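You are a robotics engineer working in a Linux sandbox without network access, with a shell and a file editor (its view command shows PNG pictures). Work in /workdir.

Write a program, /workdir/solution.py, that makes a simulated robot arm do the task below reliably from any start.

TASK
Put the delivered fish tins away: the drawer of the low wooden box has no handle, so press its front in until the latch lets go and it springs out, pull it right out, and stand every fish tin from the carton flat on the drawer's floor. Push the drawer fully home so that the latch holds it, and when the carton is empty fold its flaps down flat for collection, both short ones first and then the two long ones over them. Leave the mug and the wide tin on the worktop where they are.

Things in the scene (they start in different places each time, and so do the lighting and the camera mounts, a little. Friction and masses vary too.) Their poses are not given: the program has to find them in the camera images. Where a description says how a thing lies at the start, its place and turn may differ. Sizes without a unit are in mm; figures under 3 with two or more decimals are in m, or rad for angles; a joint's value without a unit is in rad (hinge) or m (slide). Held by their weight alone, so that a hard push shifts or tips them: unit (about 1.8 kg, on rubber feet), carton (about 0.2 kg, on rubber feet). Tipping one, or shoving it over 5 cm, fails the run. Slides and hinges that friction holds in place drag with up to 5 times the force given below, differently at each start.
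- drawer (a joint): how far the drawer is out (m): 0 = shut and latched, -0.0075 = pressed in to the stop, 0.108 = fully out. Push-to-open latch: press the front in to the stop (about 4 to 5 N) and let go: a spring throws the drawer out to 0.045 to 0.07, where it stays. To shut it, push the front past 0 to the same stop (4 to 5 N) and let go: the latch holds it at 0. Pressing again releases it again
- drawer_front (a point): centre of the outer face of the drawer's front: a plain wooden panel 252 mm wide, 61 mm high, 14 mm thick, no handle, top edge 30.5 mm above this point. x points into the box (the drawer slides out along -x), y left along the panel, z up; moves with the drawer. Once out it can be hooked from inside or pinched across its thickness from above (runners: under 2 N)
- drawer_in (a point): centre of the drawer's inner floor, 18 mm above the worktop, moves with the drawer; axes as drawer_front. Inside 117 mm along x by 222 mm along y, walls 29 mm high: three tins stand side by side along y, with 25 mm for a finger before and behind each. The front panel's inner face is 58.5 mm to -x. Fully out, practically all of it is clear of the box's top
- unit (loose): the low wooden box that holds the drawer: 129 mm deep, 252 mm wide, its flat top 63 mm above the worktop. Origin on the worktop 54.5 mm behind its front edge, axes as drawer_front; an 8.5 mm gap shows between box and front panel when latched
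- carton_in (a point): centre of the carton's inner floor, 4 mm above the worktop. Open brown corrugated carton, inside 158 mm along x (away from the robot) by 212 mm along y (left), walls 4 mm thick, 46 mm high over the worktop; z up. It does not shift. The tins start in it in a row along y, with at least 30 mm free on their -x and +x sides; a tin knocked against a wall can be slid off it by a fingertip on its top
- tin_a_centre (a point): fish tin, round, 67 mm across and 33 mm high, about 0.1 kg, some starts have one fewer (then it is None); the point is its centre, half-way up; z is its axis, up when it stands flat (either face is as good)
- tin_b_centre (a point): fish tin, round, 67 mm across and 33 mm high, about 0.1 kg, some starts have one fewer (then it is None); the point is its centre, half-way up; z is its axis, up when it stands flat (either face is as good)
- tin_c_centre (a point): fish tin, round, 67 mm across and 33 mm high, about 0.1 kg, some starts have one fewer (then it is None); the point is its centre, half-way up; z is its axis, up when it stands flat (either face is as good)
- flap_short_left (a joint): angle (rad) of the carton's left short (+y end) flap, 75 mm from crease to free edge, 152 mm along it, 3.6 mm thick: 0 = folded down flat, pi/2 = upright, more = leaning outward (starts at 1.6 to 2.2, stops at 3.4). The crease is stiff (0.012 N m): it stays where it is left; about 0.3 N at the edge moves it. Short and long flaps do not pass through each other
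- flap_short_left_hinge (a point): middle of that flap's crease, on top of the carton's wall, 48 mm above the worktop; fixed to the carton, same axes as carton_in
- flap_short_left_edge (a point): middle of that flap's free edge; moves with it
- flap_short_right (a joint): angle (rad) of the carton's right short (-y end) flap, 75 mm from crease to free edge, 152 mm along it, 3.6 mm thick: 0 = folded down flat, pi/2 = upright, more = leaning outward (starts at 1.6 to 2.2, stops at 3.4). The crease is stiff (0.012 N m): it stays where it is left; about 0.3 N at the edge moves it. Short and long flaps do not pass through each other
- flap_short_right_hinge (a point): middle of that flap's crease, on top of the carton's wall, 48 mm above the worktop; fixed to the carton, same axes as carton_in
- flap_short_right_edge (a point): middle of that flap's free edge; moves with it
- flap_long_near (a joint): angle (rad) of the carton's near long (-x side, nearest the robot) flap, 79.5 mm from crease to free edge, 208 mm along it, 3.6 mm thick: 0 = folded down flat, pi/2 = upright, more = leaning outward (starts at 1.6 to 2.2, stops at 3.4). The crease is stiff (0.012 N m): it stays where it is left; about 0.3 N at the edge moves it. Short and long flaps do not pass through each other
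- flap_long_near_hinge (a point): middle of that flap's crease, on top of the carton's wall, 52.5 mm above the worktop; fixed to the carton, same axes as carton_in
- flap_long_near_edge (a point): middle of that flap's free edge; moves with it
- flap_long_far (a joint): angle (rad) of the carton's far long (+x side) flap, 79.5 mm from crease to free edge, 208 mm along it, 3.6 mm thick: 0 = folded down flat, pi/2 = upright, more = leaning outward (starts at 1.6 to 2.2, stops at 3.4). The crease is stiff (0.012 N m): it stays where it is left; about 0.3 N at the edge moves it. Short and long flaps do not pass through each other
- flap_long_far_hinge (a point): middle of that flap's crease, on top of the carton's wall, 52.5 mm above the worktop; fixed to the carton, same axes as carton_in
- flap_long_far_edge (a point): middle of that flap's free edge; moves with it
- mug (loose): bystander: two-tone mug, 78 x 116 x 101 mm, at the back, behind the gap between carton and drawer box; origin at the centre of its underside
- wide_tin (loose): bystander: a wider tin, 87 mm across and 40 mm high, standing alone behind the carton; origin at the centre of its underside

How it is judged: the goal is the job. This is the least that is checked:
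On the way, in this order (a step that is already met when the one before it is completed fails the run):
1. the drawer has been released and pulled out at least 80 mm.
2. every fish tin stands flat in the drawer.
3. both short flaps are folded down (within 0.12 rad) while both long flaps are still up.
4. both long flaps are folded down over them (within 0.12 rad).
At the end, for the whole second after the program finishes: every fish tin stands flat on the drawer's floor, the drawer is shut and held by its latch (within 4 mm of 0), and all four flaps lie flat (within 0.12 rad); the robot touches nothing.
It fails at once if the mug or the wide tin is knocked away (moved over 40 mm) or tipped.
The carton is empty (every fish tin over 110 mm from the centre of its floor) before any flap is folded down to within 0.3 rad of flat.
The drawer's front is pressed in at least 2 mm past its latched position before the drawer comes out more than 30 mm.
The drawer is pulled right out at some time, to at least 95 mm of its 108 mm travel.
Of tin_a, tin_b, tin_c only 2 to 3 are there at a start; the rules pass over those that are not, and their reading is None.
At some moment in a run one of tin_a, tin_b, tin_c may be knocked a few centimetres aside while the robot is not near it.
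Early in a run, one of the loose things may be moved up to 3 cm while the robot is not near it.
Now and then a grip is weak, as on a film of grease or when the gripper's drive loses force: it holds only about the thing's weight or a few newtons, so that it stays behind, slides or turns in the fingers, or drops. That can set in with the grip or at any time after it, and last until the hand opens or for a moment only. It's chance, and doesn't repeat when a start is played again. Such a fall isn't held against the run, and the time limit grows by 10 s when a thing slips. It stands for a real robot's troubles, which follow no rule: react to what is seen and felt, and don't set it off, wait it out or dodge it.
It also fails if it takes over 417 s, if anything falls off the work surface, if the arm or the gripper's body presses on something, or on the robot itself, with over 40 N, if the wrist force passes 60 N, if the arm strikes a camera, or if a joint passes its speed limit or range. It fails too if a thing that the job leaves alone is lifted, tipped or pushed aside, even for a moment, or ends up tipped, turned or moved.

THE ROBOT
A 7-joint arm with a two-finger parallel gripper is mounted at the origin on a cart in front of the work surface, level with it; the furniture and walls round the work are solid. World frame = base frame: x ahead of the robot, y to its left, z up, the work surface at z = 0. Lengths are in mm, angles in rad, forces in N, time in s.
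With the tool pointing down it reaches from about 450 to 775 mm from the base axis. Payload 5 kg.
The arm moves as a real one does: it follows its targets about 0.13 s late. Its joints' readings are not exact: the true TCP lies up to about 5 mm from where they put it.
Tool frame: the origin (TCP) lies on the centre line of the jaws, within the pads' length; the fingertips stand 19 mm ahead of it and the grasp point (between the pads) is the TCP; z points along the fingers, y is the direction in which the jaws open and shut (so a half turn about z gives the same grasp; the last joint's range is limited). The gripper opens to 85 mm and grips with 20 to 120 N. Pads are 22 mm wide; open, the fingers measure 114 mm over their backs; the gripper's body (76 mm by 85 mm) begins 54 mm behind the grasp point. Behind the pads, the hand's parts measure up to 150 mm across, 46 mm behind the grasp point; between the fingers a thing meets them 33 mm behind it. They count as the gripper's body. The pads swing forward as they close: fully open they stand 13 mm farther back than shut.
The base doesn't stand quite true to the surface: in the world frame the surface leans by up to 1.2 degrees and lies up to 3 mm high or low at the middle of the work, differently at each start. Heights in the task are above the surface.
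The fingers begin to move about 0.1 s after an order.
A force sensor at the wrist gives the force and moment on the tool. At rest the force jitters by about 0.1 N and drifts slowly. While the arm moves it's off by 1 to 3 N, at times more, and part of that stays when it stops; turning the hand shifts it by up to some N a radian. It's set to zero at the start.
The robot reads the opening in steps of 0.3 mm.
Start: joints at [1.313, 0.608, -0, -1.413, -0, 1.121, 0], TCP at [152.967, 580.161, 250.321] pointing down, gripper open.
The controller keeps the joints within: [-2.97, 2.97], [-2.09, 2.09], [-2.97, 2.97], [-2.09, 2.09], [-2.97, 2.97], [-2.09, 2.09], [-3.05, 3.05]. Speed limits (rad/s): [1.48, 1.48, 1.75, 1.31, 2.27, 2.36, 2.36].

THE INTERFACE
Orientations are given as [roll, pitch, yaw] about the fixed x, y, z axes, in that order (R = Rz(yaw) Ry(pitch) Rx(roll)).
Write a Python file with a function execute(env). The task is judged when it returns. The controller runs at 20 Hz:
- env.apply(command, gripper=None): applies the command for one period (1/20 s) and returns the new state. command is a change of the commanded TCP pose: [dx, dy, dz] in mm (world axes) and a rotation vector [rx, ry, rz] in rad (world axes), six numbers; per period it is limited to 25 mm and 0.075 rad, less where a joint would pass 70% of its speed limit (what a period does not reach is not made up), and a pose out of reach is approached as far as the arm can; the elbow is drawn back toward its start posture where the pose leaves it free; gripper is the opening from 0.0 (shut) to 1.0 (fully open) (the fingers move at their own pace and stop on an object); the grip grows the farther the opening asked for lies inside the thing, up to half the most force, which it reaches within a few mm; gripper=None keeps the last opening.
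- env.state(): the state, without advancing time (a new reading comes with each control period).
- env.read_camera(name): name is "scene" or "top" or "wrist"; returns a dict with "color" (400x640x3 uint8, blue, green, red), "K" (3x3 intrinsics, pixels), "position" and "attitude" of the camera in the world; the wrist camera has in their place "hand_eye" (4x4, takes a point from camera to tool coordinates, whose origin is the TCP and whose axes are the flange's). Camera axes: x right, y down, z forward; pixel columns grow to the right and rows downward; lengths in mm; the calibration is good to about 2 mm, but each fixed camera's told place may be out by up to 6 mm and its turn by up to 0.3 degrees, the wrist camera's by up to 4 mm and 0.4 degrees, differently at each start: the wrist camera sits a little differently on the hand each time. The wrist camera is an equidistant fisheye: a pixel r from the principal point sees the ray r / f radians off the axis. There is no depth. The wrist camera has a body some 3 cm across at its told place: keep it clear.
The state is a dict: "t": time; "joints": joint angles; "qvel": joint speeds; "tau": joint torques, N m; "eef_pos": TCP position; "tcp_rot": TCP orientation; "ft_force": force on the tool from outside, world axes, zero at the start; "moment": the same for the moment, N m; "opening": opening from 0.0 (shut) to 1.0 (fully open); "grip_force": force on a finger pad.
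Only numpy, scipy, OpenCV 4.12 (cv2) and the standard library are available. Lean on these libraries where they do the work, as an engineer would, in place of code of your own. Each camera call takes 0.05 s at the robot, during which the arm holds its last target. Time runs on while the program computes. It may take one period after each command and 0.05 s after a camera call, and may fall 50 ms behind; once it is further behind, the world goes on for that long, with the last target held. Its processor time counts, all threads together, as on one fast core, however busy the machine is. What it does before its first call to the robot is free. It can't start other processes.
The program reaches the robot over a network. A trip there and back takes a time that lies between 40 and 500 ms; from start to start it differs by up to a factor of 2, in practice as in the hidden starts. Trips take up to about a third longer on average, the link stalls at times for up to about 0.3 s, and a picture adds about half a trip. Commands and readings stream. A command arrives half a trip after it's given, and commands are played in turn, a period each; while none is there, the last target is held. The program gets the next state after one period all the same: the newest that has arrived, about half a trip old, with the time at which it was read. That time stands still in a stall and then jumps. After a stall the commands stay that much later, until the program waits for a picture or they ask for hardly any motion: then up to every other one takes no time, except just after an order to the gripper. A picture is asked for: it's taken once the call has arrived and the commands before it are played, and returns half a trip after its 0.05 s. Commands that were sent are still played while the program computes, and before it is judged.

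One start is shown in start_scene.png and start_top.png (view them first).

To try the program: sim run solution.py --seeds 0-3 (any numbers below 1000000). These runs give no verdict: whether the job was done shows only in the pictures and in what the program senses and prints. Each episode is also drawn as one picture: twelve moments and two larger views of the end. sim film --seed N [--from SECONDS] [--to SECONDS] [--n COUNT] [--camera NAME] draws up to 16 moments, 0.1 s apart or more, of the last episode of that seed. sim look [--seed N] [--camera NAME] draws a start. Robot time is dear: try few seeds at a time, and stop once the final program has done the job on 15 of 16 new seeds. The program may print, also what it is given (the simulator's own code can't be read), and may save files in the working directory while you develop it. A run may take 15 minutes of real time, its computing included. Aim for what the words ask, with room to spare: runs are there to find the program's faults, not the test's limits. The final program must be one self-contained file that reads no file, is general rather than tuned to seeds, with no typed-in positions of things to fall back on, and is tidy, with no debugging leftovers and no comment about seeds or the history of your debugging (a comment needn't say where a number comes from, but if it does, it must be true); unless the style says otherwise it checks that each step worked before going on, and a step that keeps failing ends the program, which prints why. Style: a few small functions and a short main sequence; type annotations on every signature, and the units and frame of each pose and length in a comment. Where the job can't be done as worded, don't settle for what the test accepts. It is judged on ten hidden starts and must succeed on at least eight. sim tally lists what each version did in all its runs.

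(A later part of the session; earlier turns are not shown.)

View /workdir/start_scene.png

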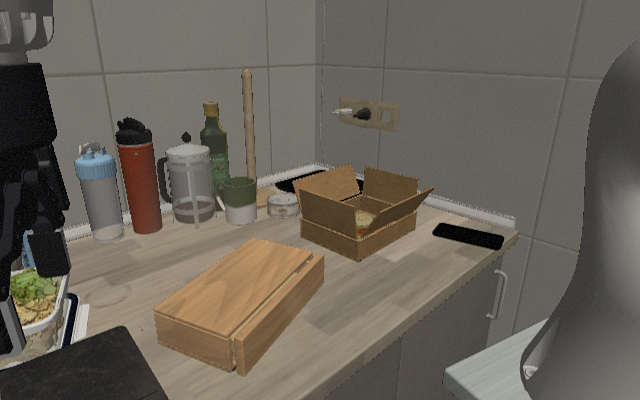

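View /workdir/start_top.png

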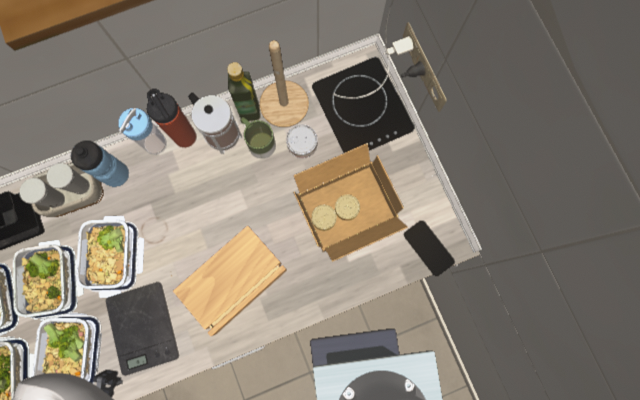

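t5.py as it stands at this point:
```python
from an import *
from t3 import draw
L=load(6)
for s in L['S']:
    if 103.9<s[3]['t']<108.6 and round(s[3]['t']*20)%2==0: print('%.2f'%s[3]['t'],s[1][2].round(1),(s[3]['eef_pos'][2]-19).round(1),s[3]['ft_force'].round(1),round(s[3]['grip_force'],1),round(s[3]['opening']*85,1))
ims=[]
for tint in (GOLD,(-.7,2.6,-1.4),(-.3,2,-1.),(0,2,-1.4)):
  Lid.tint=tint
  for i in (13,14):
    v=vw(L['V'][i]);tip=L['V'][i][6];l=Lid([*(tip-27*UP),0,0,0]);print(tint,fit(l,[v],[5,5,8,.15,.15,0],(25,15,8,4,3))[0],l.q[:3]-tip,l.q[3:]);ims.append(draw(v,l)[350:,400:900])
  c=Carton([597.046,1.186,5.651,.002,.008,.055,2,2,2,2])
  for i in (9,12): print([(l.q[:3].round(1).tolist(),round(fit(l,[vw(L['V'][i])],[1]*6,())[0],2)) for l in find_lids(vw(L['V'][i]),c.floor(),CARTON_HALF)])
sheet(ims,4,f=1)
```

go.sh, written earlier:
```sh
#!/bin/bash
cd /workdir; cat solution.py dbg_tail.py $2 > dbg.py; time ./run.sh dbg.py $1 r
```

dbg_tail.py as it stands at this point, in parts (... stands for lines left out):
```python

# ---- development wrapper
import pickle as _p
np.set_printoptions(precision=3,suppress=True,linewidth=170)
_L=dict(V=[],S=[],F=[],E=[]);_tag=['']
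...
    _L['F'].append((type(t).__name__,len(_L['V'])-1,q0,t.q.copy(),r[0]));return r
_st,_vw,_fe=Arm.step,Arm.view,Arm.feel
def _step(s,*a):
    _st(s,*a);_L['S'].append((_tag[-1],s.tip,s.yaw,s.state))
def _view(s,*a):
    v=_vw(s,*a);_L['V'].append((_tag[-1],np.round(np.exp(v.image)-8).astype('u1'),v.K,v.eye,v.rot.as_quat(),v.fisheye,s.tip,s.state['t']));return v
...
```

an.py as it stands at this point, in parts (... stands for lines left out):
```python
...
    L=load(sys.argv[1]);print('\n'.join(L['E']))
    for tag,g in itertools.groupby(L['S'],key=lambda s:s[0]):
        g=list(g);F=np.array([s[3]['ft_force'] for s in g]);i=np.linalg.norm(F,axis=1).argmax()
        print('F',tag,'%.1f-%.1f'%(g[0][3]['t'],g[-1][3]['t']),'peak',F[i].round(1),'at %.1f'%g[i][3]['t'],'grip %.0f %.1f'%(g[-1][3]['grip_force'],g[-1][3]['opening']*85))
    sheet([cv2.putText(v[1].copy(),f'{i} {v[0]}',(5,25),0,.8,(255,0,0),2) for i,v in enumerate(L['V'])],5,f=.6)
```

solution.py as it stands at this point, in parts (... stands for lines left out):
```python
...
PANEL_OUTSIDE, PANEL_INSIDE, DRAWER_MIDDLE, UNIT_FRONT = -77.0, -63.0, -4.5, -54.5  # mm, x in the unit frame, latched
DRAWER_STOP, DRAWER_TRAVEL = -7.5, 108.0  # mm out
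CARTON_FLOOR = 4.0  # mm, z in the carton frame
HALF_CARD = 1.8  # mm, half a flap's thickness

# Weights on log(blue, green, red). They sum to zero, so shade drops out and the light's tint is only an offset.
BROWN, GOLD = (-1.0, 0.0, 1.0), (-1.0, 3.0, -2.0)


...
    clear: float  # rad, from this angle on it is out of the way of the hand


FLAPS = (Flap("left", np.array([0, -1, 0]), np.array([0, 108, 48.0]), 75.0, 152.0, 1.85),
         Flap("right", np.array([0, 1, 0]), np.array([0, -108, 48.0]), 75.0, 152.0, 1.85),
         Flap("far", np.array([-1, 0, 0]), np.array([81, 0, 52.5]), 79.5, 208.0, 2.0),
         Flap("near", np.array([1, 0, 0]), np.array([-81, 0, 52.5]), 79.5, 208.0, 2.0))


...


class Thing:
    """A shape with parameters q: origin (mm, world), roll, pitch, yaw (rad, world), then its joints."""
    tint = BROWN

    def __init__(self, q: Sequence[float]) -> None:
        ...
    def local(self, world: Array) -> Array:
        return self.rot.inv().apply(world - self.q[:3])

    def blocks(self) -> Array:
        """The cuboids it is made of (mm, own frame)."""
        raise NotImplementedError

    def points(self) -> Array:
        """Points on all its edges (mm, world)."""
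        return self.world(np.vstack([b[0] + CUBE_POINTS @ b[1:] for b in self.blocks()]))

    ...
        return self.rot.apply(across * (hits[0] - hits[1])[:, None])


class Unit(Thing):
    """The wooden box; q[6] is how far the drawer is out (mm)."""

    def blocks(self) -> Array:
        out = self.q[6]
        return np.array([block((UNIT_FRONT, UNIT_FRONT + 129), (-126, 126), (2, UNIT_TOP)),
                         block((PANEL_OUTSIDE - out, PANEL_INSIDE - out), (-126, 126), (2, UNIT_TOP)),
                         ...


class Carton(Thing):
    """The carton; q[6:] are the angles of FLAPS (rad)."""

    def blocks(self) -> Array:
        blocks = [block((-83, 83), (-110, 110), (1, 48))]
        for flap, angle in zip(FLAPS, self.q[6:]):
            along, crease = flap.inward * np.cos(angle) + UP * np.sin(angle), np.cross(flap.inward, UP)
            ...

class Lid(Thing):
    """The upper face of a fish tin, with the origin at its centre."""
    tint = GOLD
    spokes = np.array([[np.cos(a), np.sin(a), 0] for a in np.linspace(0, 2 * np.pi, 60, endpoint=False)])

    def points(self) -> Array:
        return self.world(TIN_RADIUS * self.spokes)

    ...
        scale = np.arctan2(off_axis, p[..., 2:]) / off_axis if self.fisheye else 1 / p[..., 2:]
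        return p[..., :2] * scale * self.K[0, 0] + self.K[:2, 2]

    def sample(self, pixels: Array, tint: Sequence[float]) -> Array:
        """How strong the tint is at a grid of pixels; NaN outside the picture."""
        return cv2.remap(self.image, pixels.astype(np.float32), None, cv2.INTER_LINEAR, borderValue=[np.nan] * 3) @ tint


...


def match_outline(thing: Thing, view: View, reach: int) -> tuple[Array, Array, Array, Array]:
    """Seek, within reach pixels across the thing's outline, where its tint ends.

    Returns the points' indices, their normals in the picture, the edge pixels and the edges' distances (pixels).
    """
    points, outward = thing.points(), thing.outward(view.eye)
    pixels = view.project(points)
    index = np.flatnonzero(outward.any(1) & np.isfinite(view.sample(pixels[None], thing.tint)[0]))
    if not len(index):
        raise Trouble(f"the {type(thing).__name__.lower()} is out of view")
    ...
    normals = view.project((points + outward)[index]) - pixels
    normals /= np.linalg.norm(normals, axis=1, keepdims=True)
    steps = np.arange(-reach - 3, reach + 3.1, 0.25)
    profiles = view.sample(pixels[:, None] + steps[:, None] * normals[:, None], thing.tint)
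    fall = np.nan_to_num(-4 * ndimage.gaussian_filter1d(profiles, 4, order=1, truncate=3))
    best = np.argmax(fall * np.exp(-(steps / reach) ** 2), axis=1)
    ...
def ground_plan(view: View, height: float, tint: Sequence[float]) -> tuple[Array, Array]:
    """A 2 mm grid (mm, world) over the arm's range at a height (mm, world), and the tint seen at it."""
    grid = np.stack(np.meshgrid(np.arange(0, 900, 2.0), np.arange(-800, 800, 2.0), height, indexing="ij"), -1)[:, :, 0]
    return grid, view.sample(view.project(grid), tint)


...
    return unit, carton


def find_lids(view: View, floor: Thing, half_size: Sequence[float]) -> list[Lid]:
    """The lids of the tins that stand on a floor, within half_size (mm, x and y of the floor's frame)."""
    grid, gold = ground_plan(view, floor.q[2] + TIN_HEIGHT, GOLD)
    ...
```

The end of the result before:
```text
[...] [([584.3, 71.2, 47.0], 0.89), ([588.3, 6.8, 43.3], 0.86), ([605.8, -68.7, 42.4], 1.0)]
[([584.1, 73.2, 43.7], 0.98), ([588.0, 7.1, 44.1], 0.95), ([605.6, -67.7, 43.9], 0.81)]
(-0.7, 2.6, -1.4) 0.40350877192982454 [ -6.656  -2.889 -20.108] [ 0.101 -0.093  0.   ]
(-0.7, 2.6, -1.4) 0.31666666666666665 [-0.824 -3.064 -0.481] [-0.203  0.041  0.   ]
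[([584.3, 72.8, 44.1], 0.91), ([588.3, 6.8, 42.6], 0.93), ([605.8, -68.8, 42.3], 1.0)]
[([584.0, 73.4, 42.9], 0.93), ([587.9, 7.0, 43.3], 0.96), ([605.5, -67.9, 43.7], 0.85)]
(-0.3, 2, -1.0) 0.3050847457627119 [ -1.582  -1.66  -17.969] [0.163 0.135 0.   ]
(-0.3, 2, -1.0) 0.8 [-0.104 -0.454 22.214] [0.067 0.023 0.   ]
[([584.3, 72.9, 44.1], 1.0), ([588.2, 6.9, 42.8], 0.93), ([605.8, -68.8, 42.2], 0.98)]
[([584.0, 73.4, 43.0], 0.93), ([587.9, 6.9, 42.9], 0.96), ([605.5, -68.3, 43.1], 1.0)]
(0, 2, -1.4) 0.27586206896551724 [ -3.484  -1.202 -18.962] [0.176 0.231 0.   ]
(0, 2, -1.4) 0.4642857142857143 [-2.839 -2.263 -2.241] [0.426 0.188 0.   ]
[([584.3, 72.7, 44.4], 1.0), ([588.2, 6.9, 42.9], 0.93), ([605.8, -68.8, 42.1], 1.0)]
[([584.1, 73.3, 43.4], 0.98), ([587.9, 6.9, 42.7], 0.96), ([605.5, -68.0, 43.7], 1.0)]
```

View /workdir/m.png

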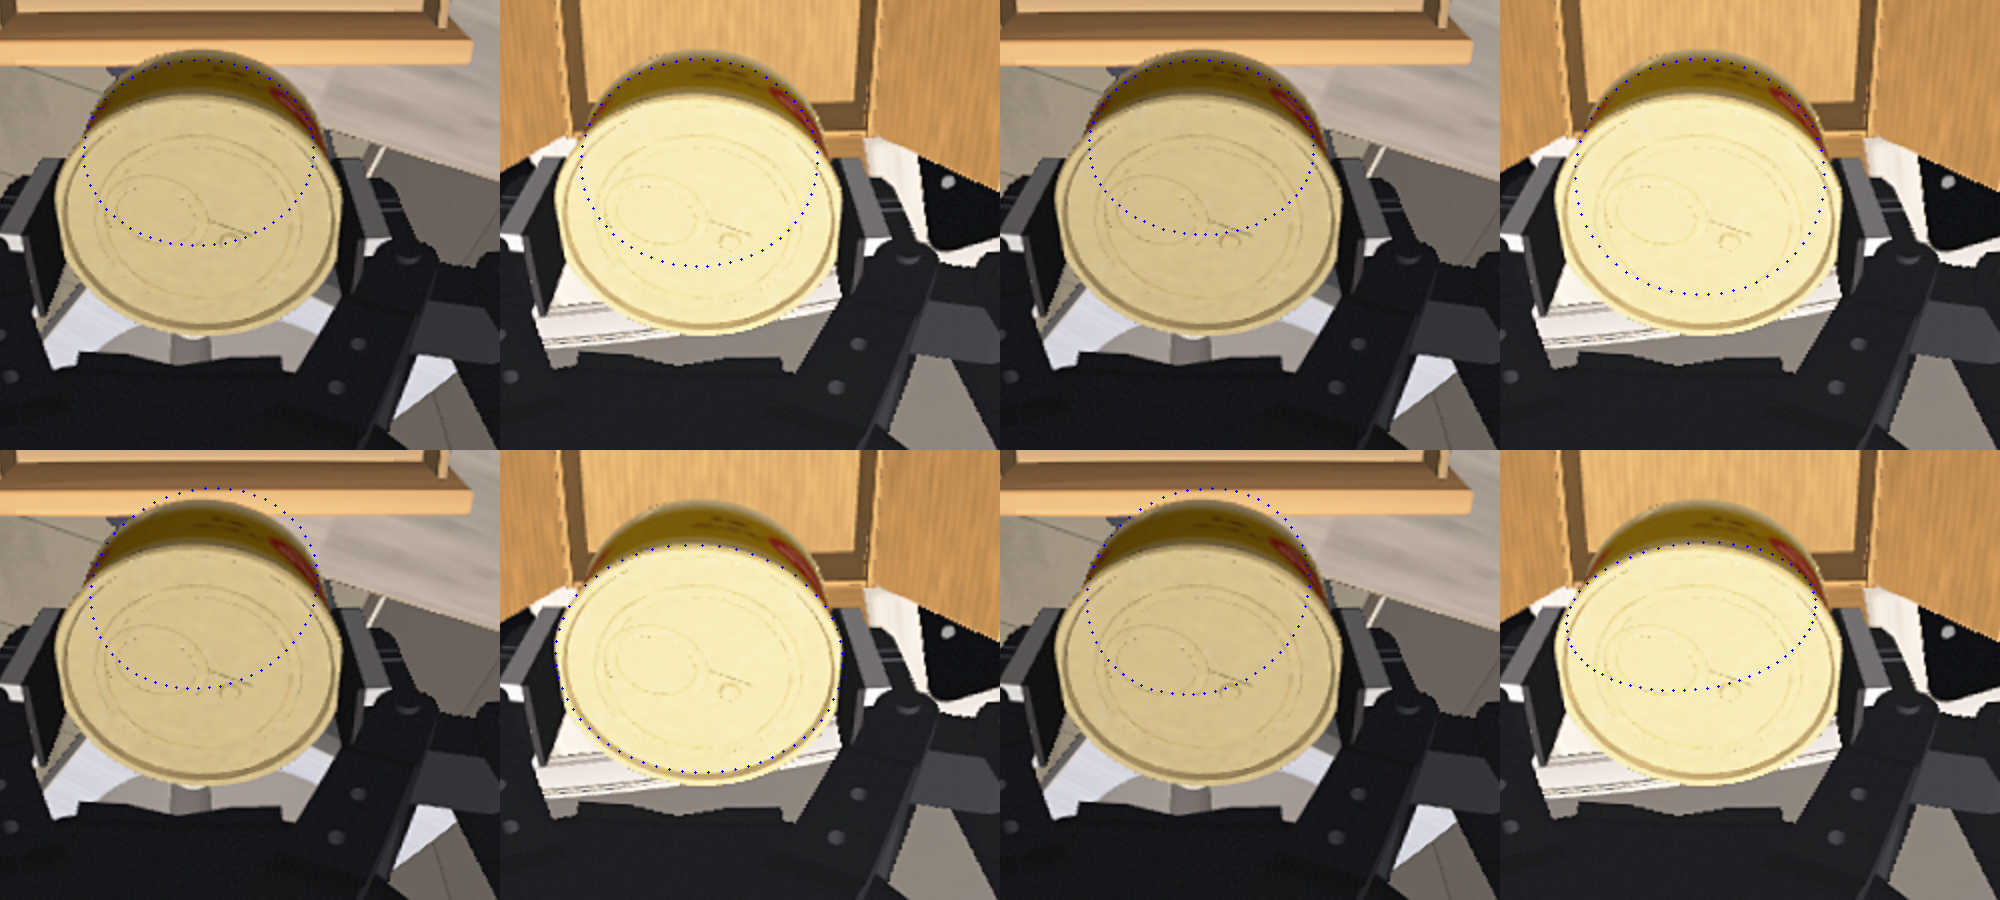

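```bash
cd /workdir; python3 - <<'E'
s=open('solution.py').read()
s=s[:s.index("def find_lids")]
s=s.replace('''then its joints."""
    tint = BROWN
''','''then its joints."""
''')
s=s.replace('''    def blocks(self) -> Array:
        """The cuboids''','''    def likeness(self, view: View, pixels: Array) -> Array:
        """A measure of colour that is higher on it than around it."""
        return view.sample(pixels) @ BROWN

    def blocks(self) -> Array:
        """The cuboids''')
s=s.replace('''class Unit(Thing):
    """The wooden box; q[6] is how far the drawer is out (mm)."""
''','''class Unit(Thing):
    """The wooden box; q[6] is how far the drawer is out (mm)."""
    inside = (58.5, 111.0)  # mm, half the drawer's floor along x and y
    joint_spread = [20.0]  # mm
''')
s=s.replace('''angles of FLAPS (rad)."""
''','''angles of FLAPS (rad)."""
    inside = (79.0, 106.0)  # mm, half the floor along x and y
    joint_spread = [0.1] * 4  # rad
''')
s=s.replace("    tint = GOLD\n","    flat = False  # seen to stand flat on a floor\n")
s=s.replace('''    def points(self) -> Array:
        return self.world(TIN''','''    def colour(self, view: View) -> Array:
        return np.median(np.nan_to_num(view.sample(view.project(self.world(15 * self.spokes))[None])[0]), axis=0)

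    def likeness(self, view: View, pixels: Array) -> Array:
        hue_and_shade = (view.sample(pixels) - self.colour(view)) @ np.transpose([[0, 2, -2], [-1, 1, 0], [0, 0.15, 0]])
        return -0.25 * np.tanh(np.linalg.norm(hue_and_shade, axis=-1) / 0.25)

    def points(self) -> Array:
        return self.world(TIN''')
s=s.replace('''    def sample(self, pixels: Array, tint: Sequence[float]) -> Array:
        """How strong the tint is at a grid''','''    def sample(self, pixels: Array) -> Array:
        """The colours at a grid''').replace("[np.nan] * 3) @ tint","[np.nan] * 3)")
s=s.replace("view.sample(pixels[None], thing.tint)[0]","view.sample(pixels[None])[0, :, 0]")
s=s.replace("view.sample(pixels[:, None] + steps[:, None] * normals[:, None], thing.tint)","thing.likeness(view, pixels[:, None] + steps[:, None] * normals[:, None])")
s=s.replace("view.sample(view.project(grid), tint)","view.sample(view.project(grid)) @ tint").replace("where its tint ends","where its colour ends")
s+='''def locate(box: Unit | Carton, view: View, level: bool = False) -> None:
    """Update where the box stands and its joints; with level, also its height and lean."""
    trial = type(box)(box.q)
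    share, _ = fit(trial, [view], [15, 15, *([5, 0.01, 0.01] if level else [0, 0, 0]), 0.05, *box.joint_spread])
    if share < 0.7:
        raise Trouble(f"only {share:.0%} of the {type(box).__name__.lower()}'s outline is where it should be")
    box.q = trial.q


def find_lids(view: View, floor: Thing, inside: Sequence[float]) -> list[Lid]:
    """The tins on a floor, within inside (mm, either way along x and y of the floor's frame)."""
    grid, gold = ground_plan(view, floor.q[2] + TIN_HEIGHT, GOLD)
    gold = cv2.GaussianBlur(np.nan_to_num(gold, nan=np.nanmedian(gold)), None, 1.5)
    core = cv2.erode(gold, cv2.getStructuringElement(cv2.MORPH_ELLIPSE, (25, 25)))
    ring = cv2.circle(np.zeros((51, 51)), (25, 25), 23, 1, 3)
    score = cv2.GaussianBlur(np.maximum(core - cv2.filter2D(gold, -1, ring / ring.sum()), 0), None, 3)
    lids = []
    for peak in grid[(score > 0.01) & (score == ndimage.maximum_filter(score, 31))]:
        lid = Lid([*peak, *floor.q[3:6]])
        if np.any(np.abs(floor.local(peak)[:2]) > inside) or fit(lid, [view], LID_SPREAD, (12, 8, 4, 3))[0] < 0.65:
            continue
        level = Lid([*floor.world([*floor.local(lid.q[:3])[:2], TIN_HEIGHT]), *floor.q[3:6]])
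        level.flat = abs(level.q[2] - lid.q[2]) < 8 and fit(level, [view], [8, 8, 0, 0, 0, 0], (4, 3))[0] > 0.65
        lids.append(level if level.flat else lid)
    return lids


# ---------------------------------------------------------------- moving

TIP = np.array([0.0, 0.0, 19.0])  # mm, tool frame: "the tip", where the shut fingers end
SHOULDER_HEIGHT, WRIST_TO_TIP = 360.0, 299.3  # mm
WRIST_RANGE = (424.0, 735.0)  # mm from the shoulder, with the elbow neither at its limit nor stretched
HALF_PAD, HALF_TIPS, FULL_OPENING = 11.0, 8.0, 85.0  # mm: the shut fingertips along tool x and y; the open jaws
CRUISE = 205.0  # mm, world z of the tip for travelling and looking; a held tin clears the flaps
SIDEWAYS = np.pi / 2  # rad, hand's yaw in a thing's frame that has the jaws along its x and the camera at +y
RATE = 20  # control periods per second


def hand_rotation(tip: Array, yaw: float) -> Rotation:
    """Tool to world: pointing down, leaning only as far as the elbow needs to reach tip (mm, world)."""
    radius, drop = np.hypot(*tip[:2]), SHOULDER_HEIGHT - tip[2]
    span = np.hypot(radius, drop)
    cosines = (span ** 2 + WRIST_TO_TIP ** 2 - np.square(WRIST_RANGE)) / (2 * span * WRIST_TO_TIP)
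    lean = np.clip(0, *(np.arccos(np.clip(cosines, -1, 1)) - np.arctan2(radius, drop)))
    return Rotation.from_rotvec(lean * np.cross(UP, tip) / radius) * Rotation.from_euler("xyz", [np.pi, 0, yaw])


class Arm:
    """The robot, commanded by its tip (mm, world) and the yaw of the tool's x axis (rad, world)."""

    def __init__(self, env: Any) -> None:
        self.env, self.state = env, env.state()
        self.tip, self.rot = self.measured()
        self.yaw = self.state["tcp_rot"][2]
        self.home = self.tip, self.yaw  # out of the top camera's way
        self.camera_fix = np.zeros(6)  # see View.shifted

    def measured(self) -> tuple[Array, Rotation]:
        rot = Rotation.from_euler("xyz", self.state["tcp_rot"])
        return self.state["eef_pos"] + rot.apply(TIP), rot

    def holding(self) -> bool:
        return abs(self.state["opening"] * FULL_OPENING - 2 * TIN_RADIUS) < 5

    def step(self, tip: Array, yaw: float, gripper: float | None = None) -> None:
        rot = hand_rotation(tip, yaw)
        shift = tip - rot.apply(TIP) - self.tip + self.rot.apply(TIP)
        self.state = self.env.apply(np.r_[shift, (rot * self.rot.inv()).as_rotvec()], gripper)
        self.tip, self.yaw, self.rot = tip, yaw, rot

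    def wait(self, seconds: float) -> None:
        for _ in range(round(RATE * seconds)):
            self.step(self.tip, self.yaw)

    def grip(self, opening: float) -> None:
        """Order an opening (mm)."""
        self.step(self.tip, self.yaw, opening / FULL_OPENING)

    def settle(self) -> None:
        """Wait until the readings show the arm at its target."""
        for _ in range(3 * RATE):
            self.step(self.tip, self.yaw)
            tip, rot = self.measured()
            if np.linalg.norm(tip - self.tip) < 0.8 and (rot * self.rot.inv()).magnitude() < 0.004:
                return
        self.tip, self.rot = tip, rot
        raise Trouble("the arm did not reach its target")

    def follow(self, poses: Array, touches: Callable[[Array], bool]) -> bool:
        """Play rows of tip and yaw. If touches(force in N, world), go back to where that was read and return True."""
        for pose in poses:
            self.step(pose[:3], pose[3])
            if touches(self.state["ft_force"]):
                contact = self.measured()[0]
                for point in np.linspace(self.tip, contact, 2 + int(np.linalg.norm(self.tip - contact) / 6))[1:]:
                    self.step(point, self.yaw)
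                self.wait(0.5)
                return True
        return False

    def move(self, path: Array, yaw: float | None = None, speed: float = 260.0, limit: float = 20.0) -> None:
        """Move the tip through one or more points (mm, world) at speed (mm/s); the force may grow by limit (N)."""
        path = np.vstack([self.tip, path])
        turn = 0.0 if yaw is None else yaw - self.yaw
        along = np.r_[0, np.cumsum(np.linalg.norm(np.diff(path, axis=0), axis=1) + 1e-6)]
        radial = np.ptp(np.linalg.norm(path[:, :2], axis=1))  # the slow elbow makes this part
        periods = 1 + int(RATE * max(along[-1] / speed, radial / 140, abs(turn) / 1.3))
        ramp = min(periods, 6)
        share = np.cumsum(np.convolve(np.ones(periods), np.ones(ramp))) / (periods * ramp)
        poses = np.transpose([np.interp(share * along[-1], along, axis) for axis in path.T] + [self.yaw + share * turn])
        most = np.linalg.norm(self.state["ft_force"]) + limit
        if self.follow(poses, lambda force: np.linalg.norm(force) > most):
            raise Trouble(f"the hand met something at {self.tip.round()}")

    def feel(self, stroke: Array, limit: float, speed: float = 1.2) -> bool:
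        """Creep by stroke (mm, world) until the resistance has grown by limit (N); returns whether it has.

        Contacts are stiff and readings late, so speed (mm/s) has to be low.
        """
        self.settle()
        self.wait(0.15)
        length, before = np.linalg.norm(stroke), self.state["ft_force"]
        share = np.minimum(np.arange(0, length / speed + 0.7, 1 / RATE) * speed / length, 1)
        poses = np.r_[self.tip, self.yaw] + np.outer(share, np.r_[stroke, 0])
        return self.follow(poses, lambda force: (before - force) @ stroke / length > limit)

    def rise(self, height: float = CRUISE) -> None:
        """Go straight up to height (mm, world)."""
        if self.tip[2] < height - 1:
            self.move(np.r_[self.tip[:2], height])

    def travel(self, point: Array, yaw: float, height: float = CRUISE) -> None:
        """Go up to height (mm, world) and across to above point (mm, world)."""
        self.rise(height)
        self.move(np.r_[point[:2], height], yaw)

    def view(self, camera: str = "wrist") -> View:
        self.wait(0.4)
        shot = self.env.read_camera(camera)
        self.settle()
        return make_view(shot, self.state).shifted(self.camera_fix * (camera == "wrist"))

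    def look(self, frame: Thing, turn: float = 0.0, back: float = 40.0) -> View:
        """View a frame's origin from above, the hand turned by turn (rad) in it and held back (mm) from it."""
        self.travel(frame.world([-back * np.cos(turn), -back * np.sin(turn), 0]), frame.q[5] + turn)
        return self.view()


# ---------------------------------------------------------------- the drawer

PUSH_HEIGHT = UNIT_TOP - 14  # mm, z of the tip in the unit frame, so that only the pads meet the panel
HOOK_ROOM = 33.0  # mm out, from where the fingers fit behind the panel


def calibrate(arm: Arm, unit: Unit) -> None:
    """Find the unit and the wrist camera's true mount: views from three sides, and a touch for the height."""
    views = [arm.look(unit, turn) for turn in (SIDEWAYS, 0, -SIDEWAYS)]
    share, fix = fit(unit, views, [20, 20, 5, 0.015, 0.015, 0.1, 0], camera_spread=[3, 3, 0.5, 0.005, 0.005, 0.005])
    if share < 0.8:
        raise Trouble("the views of the unit disagree")
    arm.camera_fix += fix
    arm.grip(0)
    arm.move(unit.world([-20, 0, UNIT_TOP + 6]), unit.q[5])
    if not arm.feel(-12 * UP, 2.0, speed=1.4):
        raise Trouble("the unit's top is not where it was seen")
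    error = UP * (unit.local(arm.tip)[2] - UNIT_TOP)
    arm.camera_fix[:3] += views[-1].rot.inv().apply(error)
    unit.q[:3] += error


def read_drawer(arm: Arm, unit: Unit) -> float:
    """Look how far the drawer is out (mm), and update the unit."""
    arm.travel(unit.world([-105, 0, 0]), unit.q[5], 180)
    view = arm.view()
    guesses = [Unit([*unit.q[:6], out]) for out in (0, 35, 70, 105)]
    shares = [fit(guess, [view], [15, 15, 0, 0, 0, 0.05, 20])[0] * (DRAWER_STOP - 3 < guess.q[6] < DRAWER_TRAVEL + 4)
              for guess in guesses]
    if max(shares) < 0.8:
        raise Trouble("cannot see how far the drawer is out")
    unit.q = guesses[np.argmax(shares)].q
    return unit.q[6]


def press_drawer(arm: Arm, unit: Unit) -> None:
    """Push the front in to its stop with the side of the shut fingers, and let go."""
    def tip(out: float, z: float = PUSH_HEIGHT) -> Array:
        return unit.world([PANEL_OUTSIDE - HALF_PAD - out, 0, z])

    arm.grip(0)
    arm.move(tip(unit.q[6] + 15, UNIT_TOP + 25), unit.q[5])
    arm.move(tip(unit.q[6] + 15), speed=80)
    arm.move(tip(5), speed=50)
    arm.move(tip(DRAWER_STOP + 2.5), speed=15)
    arm.feel(unit.rot.apply([5, 0, 0]), 3.0)
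    arm.move(tip(75), speed=80)


def pull_drawer(arm: Arm, unit: Unit) -> None:
    """Hook the shut fingers behind the front and draw it out to its stop."""
    def tip(out: float, z: float = PUSH_HEIGHT) -> Array:
        return unit.world([PANEL_INSIDE + HALF_PAD - out, 0, z])

    arm.grip(0)
    arm.move(tip(unit.q[6] - 12, UNIT_TOP + 8), unit.q[5], speed=180)
    arm.move(tip(unit.q[6] - 12), speed=40, limit=8)
    arm.move(tip(DRAWER_TRAVEL - 2), speed=50)
    arm.feel(unit.rot.apply([-5, 0, 0]), 2.5, speed=2.0)
    arm.move(tip(DRAWER_TRAVEL - 12), speed=60)


def open_drawer(arm: Arm, unit: Unit) -> None:
    """Release the latch, if it holds, and pull the drawer right out."""
    if read_drawer(arm, unit) < HOOK_ROOM:
        press_drawer(arm, unit)
        if read_drawer(arm, unit) < HOOK_ROOM:
            raise Trouble("the latch did not let go")
    pull_drawer(arm, unit)
    if read_drawer(arm, unit) < DRAWER_TRAVEL - 3:
        raise Trouble(f"the drawer is only {unit.q[6]:.0f} mm out")


def shut_drawer(arm: Arm, unit: Unit) -> None:
    if read_drawer(arm, unit) > 3:
        press_drawer(arm, unit)
        if abs(read_drawer(arm, unit)) > 3:
            raise Trouble(f"the latch did not catch: the drawer is {unit.q[6]:.0f} mm out")


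# ---------------------------------------------------------------- the flaps

def swing_flap(arm: Arm, carton: Carton, index: int, goal: float) -> None:
    """Lead a flap round its crease to goal (rad) with the shut fingertips, close to its free edge."""
    flap, start = FLAPS[index], carton.q[6 + index]
    sense = np.sign(start - goal)  # +1 folds it, -1 opens it
    angles = np.linspace(start, goal, 20)[:, None]
    along = flap.inward * np.cos(angles) + UP * np.sin(angles)
    outside = UP * np.cos(angles) - flap.inward * np.sin(angles)
    half_finger = HALF_PAD if flap.inward[1] else HALF_TIPS
    arc = flap.hinge + (flap.length - 15) * along + sense * (HALF_CARD * outside - half_finger * flap.inward)
    beside = carton.world(arc[0] - sense * 18 * flap.inward)
    arm.grip(0)
    arm.travel(beside, carton.q[5] + SIDEWAYS, carton.q[2] + ABOVE_FLAPS)
    arm.move(beside, speed=100, limit=10)
    arm.move(carton.world(arc), speed=75, limit=12)
    arm.wait(0.2)
    carton.q[6 + index] = goal


def clear_flaps(arm: Arm, carton: Carton) -> int:
    """Lean back the flaps that stand too upright for the hand to pass; returns the number of tins."""
    for _ in range(2):
        arm.grip(FULL_OPENING)
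        view = arm.look(carton)
        locate(carton, view, level=True)
        upright = [i for i, flap in enumerate(FLAPS) if carton.q[6 + i] < flap.clear]
        if not upright:
            count = len(find_lids(view, carton.floor(), carton.inside))
            if count not in (2, 3):
                raise Trouble(f"the carton shows {count} tins")
            return count
        for i in upright:
            swing_flap(arm, carton, i, FLAPS[i].clear + 0.22)
    raise Trouble("a flap is still in the way")


def fold_flaps(arm: Arm, carton: Carton, pair: Sequence[int]) -> None:
    arm.grip(FULL_OPENING)
    locate(carton, arm.look(carton))
    for i in pair:
        swing_flap(arm, carton, i, 0.0)
    arm.rise()
    arm.grip(FULL_OPENING)
    views = [arm.look(carton, turn) for turn in (SIDEWAYS, 0)]


# ---------------------------------------------------------------- the tins

GRASP_DEPTH = 27.0  # mm, of the tip below the lid
FINGER = 14.5  # mm, a finger's thickness


def read_tins(arm: Arm, box: Unit | Carton) -> list[Lid]:
    """Look into the drawer or the carton, past the held tin if there is one."""
    view = arm.look(box.floor(), back=75 if isinstance(box, Unit) else 40)
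    locate(box, view)
    return find_lids(view, box.floor(), box.inside)


def free_spot(stored: list[Lid], unit: Unit, count: int) -> Array | None:
    """The point (mm, world) on the drawer's middle line farthest from the stored tins, if a tin fits there."""
    end = unit.inside[1] - TIN_RADIUS - (4.0 if count == 3 else 8.0)
    spots = unit.floor().world(np.outer(np.linspace(end, -end, 301), [0, 1, 0]))
    room = np.min([np.linalg.norm((spots - lid.q[:3])[:, :2], axis=1) for lid in stored], axis=0, initial=np.inf)
    return spots[room.argmax()] if room.max() > 2 * TIN_RADIUS + 2.5 and all(lid.flat for lid in stored) else None


def slide_tin(arm: Arm, lid: Lid, floor: Thing) -> None:
    """Draw a tin away from a wall, to the middle line of its floor, with the fingertips on its lid."""
    arm.grip(0)
    arm.travel(lid.q[:3], floor.q[5])
    arm.move(lid.q[:3] + 4 * UP, speed=120, limit=10)
    if not arm.feel(-9 * UP, 4.0, speed=1.0):
        raise Trouble("the tin's lid is not where it was seen")
    arm.move(arm.tip - floor.rot.apply([floor.local(lid.q[:3])[0], 0, 0]), speed=20)


def held_lid(arm: Arm) -> Lid:
    """See how the tin sits between the fingers."""
    view = arm.view()
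    if not arm.holding():
        raise Trouble("the tin is not in the hand")
    lids = [Lid([*(arm.tip - arm.rot.apply((GRASP_DEPTH - slid) * UP)), 0, 0, 0]) for slid in (0, 12)]
    return max(lids, key=lambda lid: fit(lid, [view], [4, 4, 6, 0.1, 0.1, 0], (20, 10, 5, 3))[0])


def pick_tin(arm: Arm, lid: Lid, yaw: float, opening: float) -> None:
    """Grasp a tin with the hand at yaw (rad, world) and open by opening (mm), and see that it comes along."""
    grasp = lid.world([0, 0, -TIN_HEIGHT / 2]) + (TIN_HEIGHT / 2 - GRASP_DEPTH) * UP
    arm.grip(opening)
    arm.travel(grasp, yaw, ABOVE_FLAPS + 10)
    arm.move(grasp + 32 * UP, speed=160, limit=10)
    arm.move(grasp, speed=40, limit=10)
    arm.settle()
    arm.grip(58)
    arm.wait(0.3)
    arm.move(grasp + 10 * UP, speed=40, limit=40)
    lifted = held_lid(arm).q[2] - lid.q[2]
    if lid.flat and lifted < 5:
        arm.move(arm.tip - max(lifted - 2, 0) * UP, speed=20)
        arm.grip(opening)
        arm.wait(0.4)
        raise Trouble("the tin slides in the fingers")


def set_down(arm: Arm, spot: Array, floor: Thing) -> None:
    """Stand the held tin on spot (mm, world) of a floor, allowing for how it sits in the hand."""
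    arm.travel(spot, jaws_across(spot, floor), ABOVE_FLAPS + 10)
    arm.move(spot + 65 * UP, speed=180)
    lid = held_lid(arm)
    lowest = lid.world(TIN_RADIUS * lid.spokes - TIN_HEIGHT * UP)[:, 2].min()
    goal = arm.tip + spot - np.r_[lid.world([0, 0, -TIN_HEIGHT / 2])[:2], lowest]
    arm.move(np.array([[*goal[:2], arm.tip[2]], goal + 2.5 * UP]), speed=45, limit=6)
    if not arm.feel(-8 * UP, 1.5):
        raise Trouble("the tin did not meet the floor")
    arm.grip(2 * TIN_RADIUS + 7)
    arm.wait(0.3)
    arm.move(arm.tip + 40 * UP, speed=100)


def jaws_across(point: Array, floor: Thing) -> float:
    """The hand's yaw (rad, world) at point (mm, world): jaws along the floor's x, camera toward its middle."""
    return floor.q[5] - np.copysign(SIDEWAYS, floor.local(point)[1])


def fetch_tin(arm: Arm, box: Unit | Carton, lids: list[Lid]) -> None:
    """Pick one of the tins seen in a box, first sliding it off the wall if a finger has no room."""
    floor = box.floor()
    axis = 1 if isinstance(box, Unit) else 0
    lid = min(lids, key=lambda lid: (lid.flat, abs(floor.local(lid.q[:3])[axis])))
    for _ in range(3):
        play = box.inside[0] - abs(floor.local(lid.q[:3])[0]) - TIN_RADIUS - FINGER
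        if play > 5:
            return pick_tin(arm, lid, jaws_across(lid.q[:3], floor), 2 * TIN_RADIUS + min(play, 11))
        slide_tin(arm, lid, floor)
        goal = arm.tip
        lid = min(read_tins(arm, box), key=lambda lid: np.linalg.norm(lid.q[:3] - goal), default=lid)
    raise Trouble("the tin does not come off the wall")


def stow_tins(arm: Arm, unit: Unit, carton: Carton, count: int) -> None:
    """Move tins until the drawer shows all of them standing flat."""
    stored: list[Lid] = []
    for _ in range(count + 5):
        try:
            if arm.holding():
                pass
            elif free_spot(stored, unit, count) is None:
                fetch_tin(arm, unit, stored)
            elif lids := read_tins(arm, carton):
                fetch_tin(arm, carton, lids)
            else:
                return
            spot = free_spot(read_tins(arm, unit), unit, count)
            if spot is None:
                set_down(arm, carton.floor().q[:3], carton.floor())
            else:
                set_down(arm, spot, unit.floor())
        except Trouble as trouble:
            print(f"stow_tins: {trouble}")
        stored = attempt(read_tins, arm, unit)
        if sum(lid.flat for lid in stored) == count:
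            return
    raise Trouble("the tins could not all be stood in the drawer")


# ---------------------------------------------------------------- the job

def attempt(step: Callable[..., Any], arm: Arm, *args: Any) -> Any:
    """Run a step, starting it afresh from above after trouble."""
    for _ in range(3):
        try:
            return step(arm, *args)
        except Trouble as trouble:
            print(f"{step.__name__}: {trouble}")
            arm.rise()
    raise Trouble(f"{step.__name__} keeps failing")


def execute(env: Any) -> None:
    arm = Arm(env)
    try:
        unit, carton = find_boxes(arm.view("top"))
        attempt(calibrate, arm, unit)
        attempt(open_drawer, arm, unit)
        count = attempt(clear_flaps, arm, carton)
        stow_tins(arm, unit, carton, count)
        attempt(shut_drawer, arm, unit)
        attempt(fold_flaps, arm, carton, (0, 1))
        attempt(fold_flaps, arm, carton, (2, 3))
        print(f"Done: {count} tins put away, drawer latched, carton folded.")
    except Trouble as trouble:
        print(f"Stopped: {trouble}")
'''
s=s.replace("152.0, 1.85)","152.0, 1.74)").replace("208.0, 2.0)","208.0, 1.94)")
s=s.replace("half a flap's thickness\n","half a flap's thickness\nABOVE_FLAPS = 148.0  # mm, z in the carton frame that clears an upright flap\nLID_SPREAD = (8, 8, 15, 0.1, 0.1, 0)  # mm and rad, how far a lid may be from a first guess\n")
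open('solution.py','w').write(s)
s=open('dbg_tail.py').read()
s=s.replace("import pickle as _p","import pickle as _p,time as _t").replace("s.tip,s.yaw,s.state))","s.tip,s.yaw,s.state,_t.time()))")
open('dbg_tail.py','w').write(s)
s=open('an.py').read()
s=s.replace("['opening']*85))","['opening']*85),'wall/step %.3f tot %.0f'%(np.median(np.diff([s[4] for s in g]+[g[-1][4]])),g[-1][4]-g[0][4]))")
open('an.py','w').write(s)
E
sed -i 's/^for tint in .*/for tint in (0,):/; /^for s in L/,+1d' t5.py; python3 t5.py && cp d/r_6.pkl d/r_6a.pkl && ./go.sh 6; python3 an.py 6
```

View /workdir/m.png

```text
0 0.3559322033898305 [ -1.349  -0.91  -14.133] [ 0.077 -0.114  0.   ]
0 0.11666666666666667 [  0.087  -5.332 -17.18 ] [-0.115 -0.183  0.   ]
0.0   fit Unit v0 1 1.00 [437.706 301.782   0.      0.      0.      0.617   0.   ] 
0.0   fit Unit v0 1 1.00 [437.923 301.87    0.      0.      0.      0.615   0.   ] 
0.0   fit Carton v0 1 0.46 [598.329  -0.933   0.      0.      0.      0.043   1.9     1.9     1.9     1.9  ] 
0.0   fit Carton v0 1 0.99 [597.023  -2.693   0.      0.      0.      0.054   1.736   1.787   1.963   2.048] 
0.0 > calibrate
10.6   fit Unit v3 3 0.96 [437.921 305.943   7.456   0.011   0.002   0.619   0.   ] [-1.959 -0.276  0.076  0.004  0.003  0.001]
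21.2   feel True 6.61 [422.172 293.803  70.877]
21.2 > read_drawer
24.4   fit Unit v4 1 1.00 [438.519 306.531   7.845   0.011   0.002   0.62    0.76 ] 
24.4   fit Unit v4 1 0.98 [438.682 306.623   7.845   0.011   0.002   0.62    0.934] 
24.4   fit Unit v4 1 0.55 [438.531 306.564   7.845   0.011   0.002   0.62  124.089] 
24.4   fit Unit v4 1 0.32 [419.646 293.091   7.845   0.011   0.002   0.619 106.634] 
24.4 > press_drawer
36.1   feel True 2.77 [373.228 259.196  56.914]
38.4 > read_drawer
41.4   fit Unit v5 1 1.00 [441.365 308.625   7.845   0.011   0.002   0.62  -18.866] 
41.4   fit Unit v5 1 1.00 [438.345 306.451   7.845   0.011   0.002   0.619  46.203] 
41.4   fit Unit v5 1 1.00 [438.46  306.531   7.845   0.011   0.002   0.619  46.349] 
41.4   fit Unit v5 1 0.45 [438.422 306.466   7.845   0.011   0.002   0.62  119.021] 
41.4 > pull_drawer
54.2   feel True 4.17 [307.443 212.579  57.144]
55.4 > read_drawer
58.3   fit Unit v6 1 1.00 [441.035 308.339   7.845   0.011   0.002   0.619 -19.203] 
58.3   fit Unit v6 1 0.84 [438.347 306.419   7.845   0.011   0.002   0.621  96.223] 
58.3   fit Unit v6 1 0.95 [438.314 306.404   7.845   0.011   0.002   0.619 108.673] 
58.3   fit Unit v6 1 0.96 [438.353 306.43    7.845   0.011   0.002   0.619 108.734] 
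58.3 > survey_carton
67.0   fit Carton v8 2 0.93 [596.63    1.302   4.946   0.003   0.012   0.055   1.755   1.813   1.982   2.064] 
67.0 > swing_flap
71.9 > swing_flap
78.1 > swing_flap
83.9 > survey_carton
91.4   fit Carton v10 2 0.86 [597.285   0.927   5.651   0.002   0.008   0.055   2.048   2.047   2.194   2.062] 
91.4   fit Lid v10 1 0.95 [584.201  73.13   43.277   0.002   0.008   0.055] 
91.4   fit Lid v10 1 0.96 [588.227   6.807  43.523   0.002   0.008   0.055] 
91.4   fit Lid v10 1 0.81 [605.626 -68.085  44.167   0.002   0.008   0.055] 
91.4 > stow_tins
95.0   fit Unit v11 1 1.00 [439.07  306.749   7.845   0.011   0.002   0.621 108.803] 
98.4   fit Carton v12 1 0.86 [597.046   1.186   5.651   0.002   0.008   0.055   2.054   2.044   2.194   2.062] 
98.4   fit Lid v12 1 0.98 [584.095  73.228  43.655   0.002   0.008   0.055] 
98.4   fit Lid v12 1 0.95 [587.982   7.071  44.01    0.002   0.008   0.055] 
98.4   fit Lid v12 1 0.81 [605.563 -67.786  43.823   0.002   0.008   0.055] 
98.4   fit Lid v12 1 0.83 [605.523 -68.207  42.487   0.002   0.008   0.055] 
98.4 > pick_tin
107.7 TROUBLE pick_tin the hand met something at [605. -68.  16.]
107.7 TROUBLE stow_tins the hand met something at [605. -68.  16.]
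109.6 > stow_tins
112.6   fit Unit v13 1 0.96 [438.826 306.642   7.845   0.011   0.002   0.621 108.949] 
116.0   fit Carton v14 1 0.84 [596.935   1.292   5.651   0.002   0.008   0.055   2.058   2.019   2.193   2.062] 
116.0   fit Lid v14 1 0.93 [583.889  73.522  43.556   0.002   0.008   0.055] 
116.0   fit Lid v14 1 0.96 [587.865   7.262  43.589   0.002   0.008   0.055] 
116.0   fit Lid v14 1 0.32 [598.73  -94.886  58.15    0.002   0.008   0.055] 
116.0   fit Lid v14 1 0.96 [587.847   7.174  42.734   0.002   0.008   0.055] 
116.0 > pick_tin
124.7 TROUBLE pick_tin the hand met something at [588.   7.  16.]
124.7 TROUBLE stow_tins the hand met something at [588.   7.  16.]
Traceback (most recent call last):
  File "/workdir/t5.py", line 10, in <module>
    for i in (9,12): print([(l.q[:3].round(1).tolist(),round(fit(l,[vw(L['V'][i])],[1]*6,())[0],2)) for l in find_lids(vw(L['V'][i]),c.floor(),CARTON_HALF)])
                                                                                                                                               ^^^^^^^^^^^
NameError: name 'CARTON_HALF' is not defined
Traceback (most recent call last):
  File "/workdir/an.py", line 13, in <module>
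    print('F',tag,'%.1f-%.1f'%(g[0][3]['t'],g[-1][3]['t']),'peak',F[i].round(1),'at %.1f'%g[i][3]['t'],'grip %.0f %.1f'%(g[-1][3]['grip_force'],g[-1][3]['opening']*85),'wall/step %.3f tot %.0f'%(np.median(np.diff([s[4] for s in g]+[g[-1][4]])),g[-1][4]-g[0][4]))
                                                                                                                                                                                                                      ~^^^
IndexError: tuple index out of range
```

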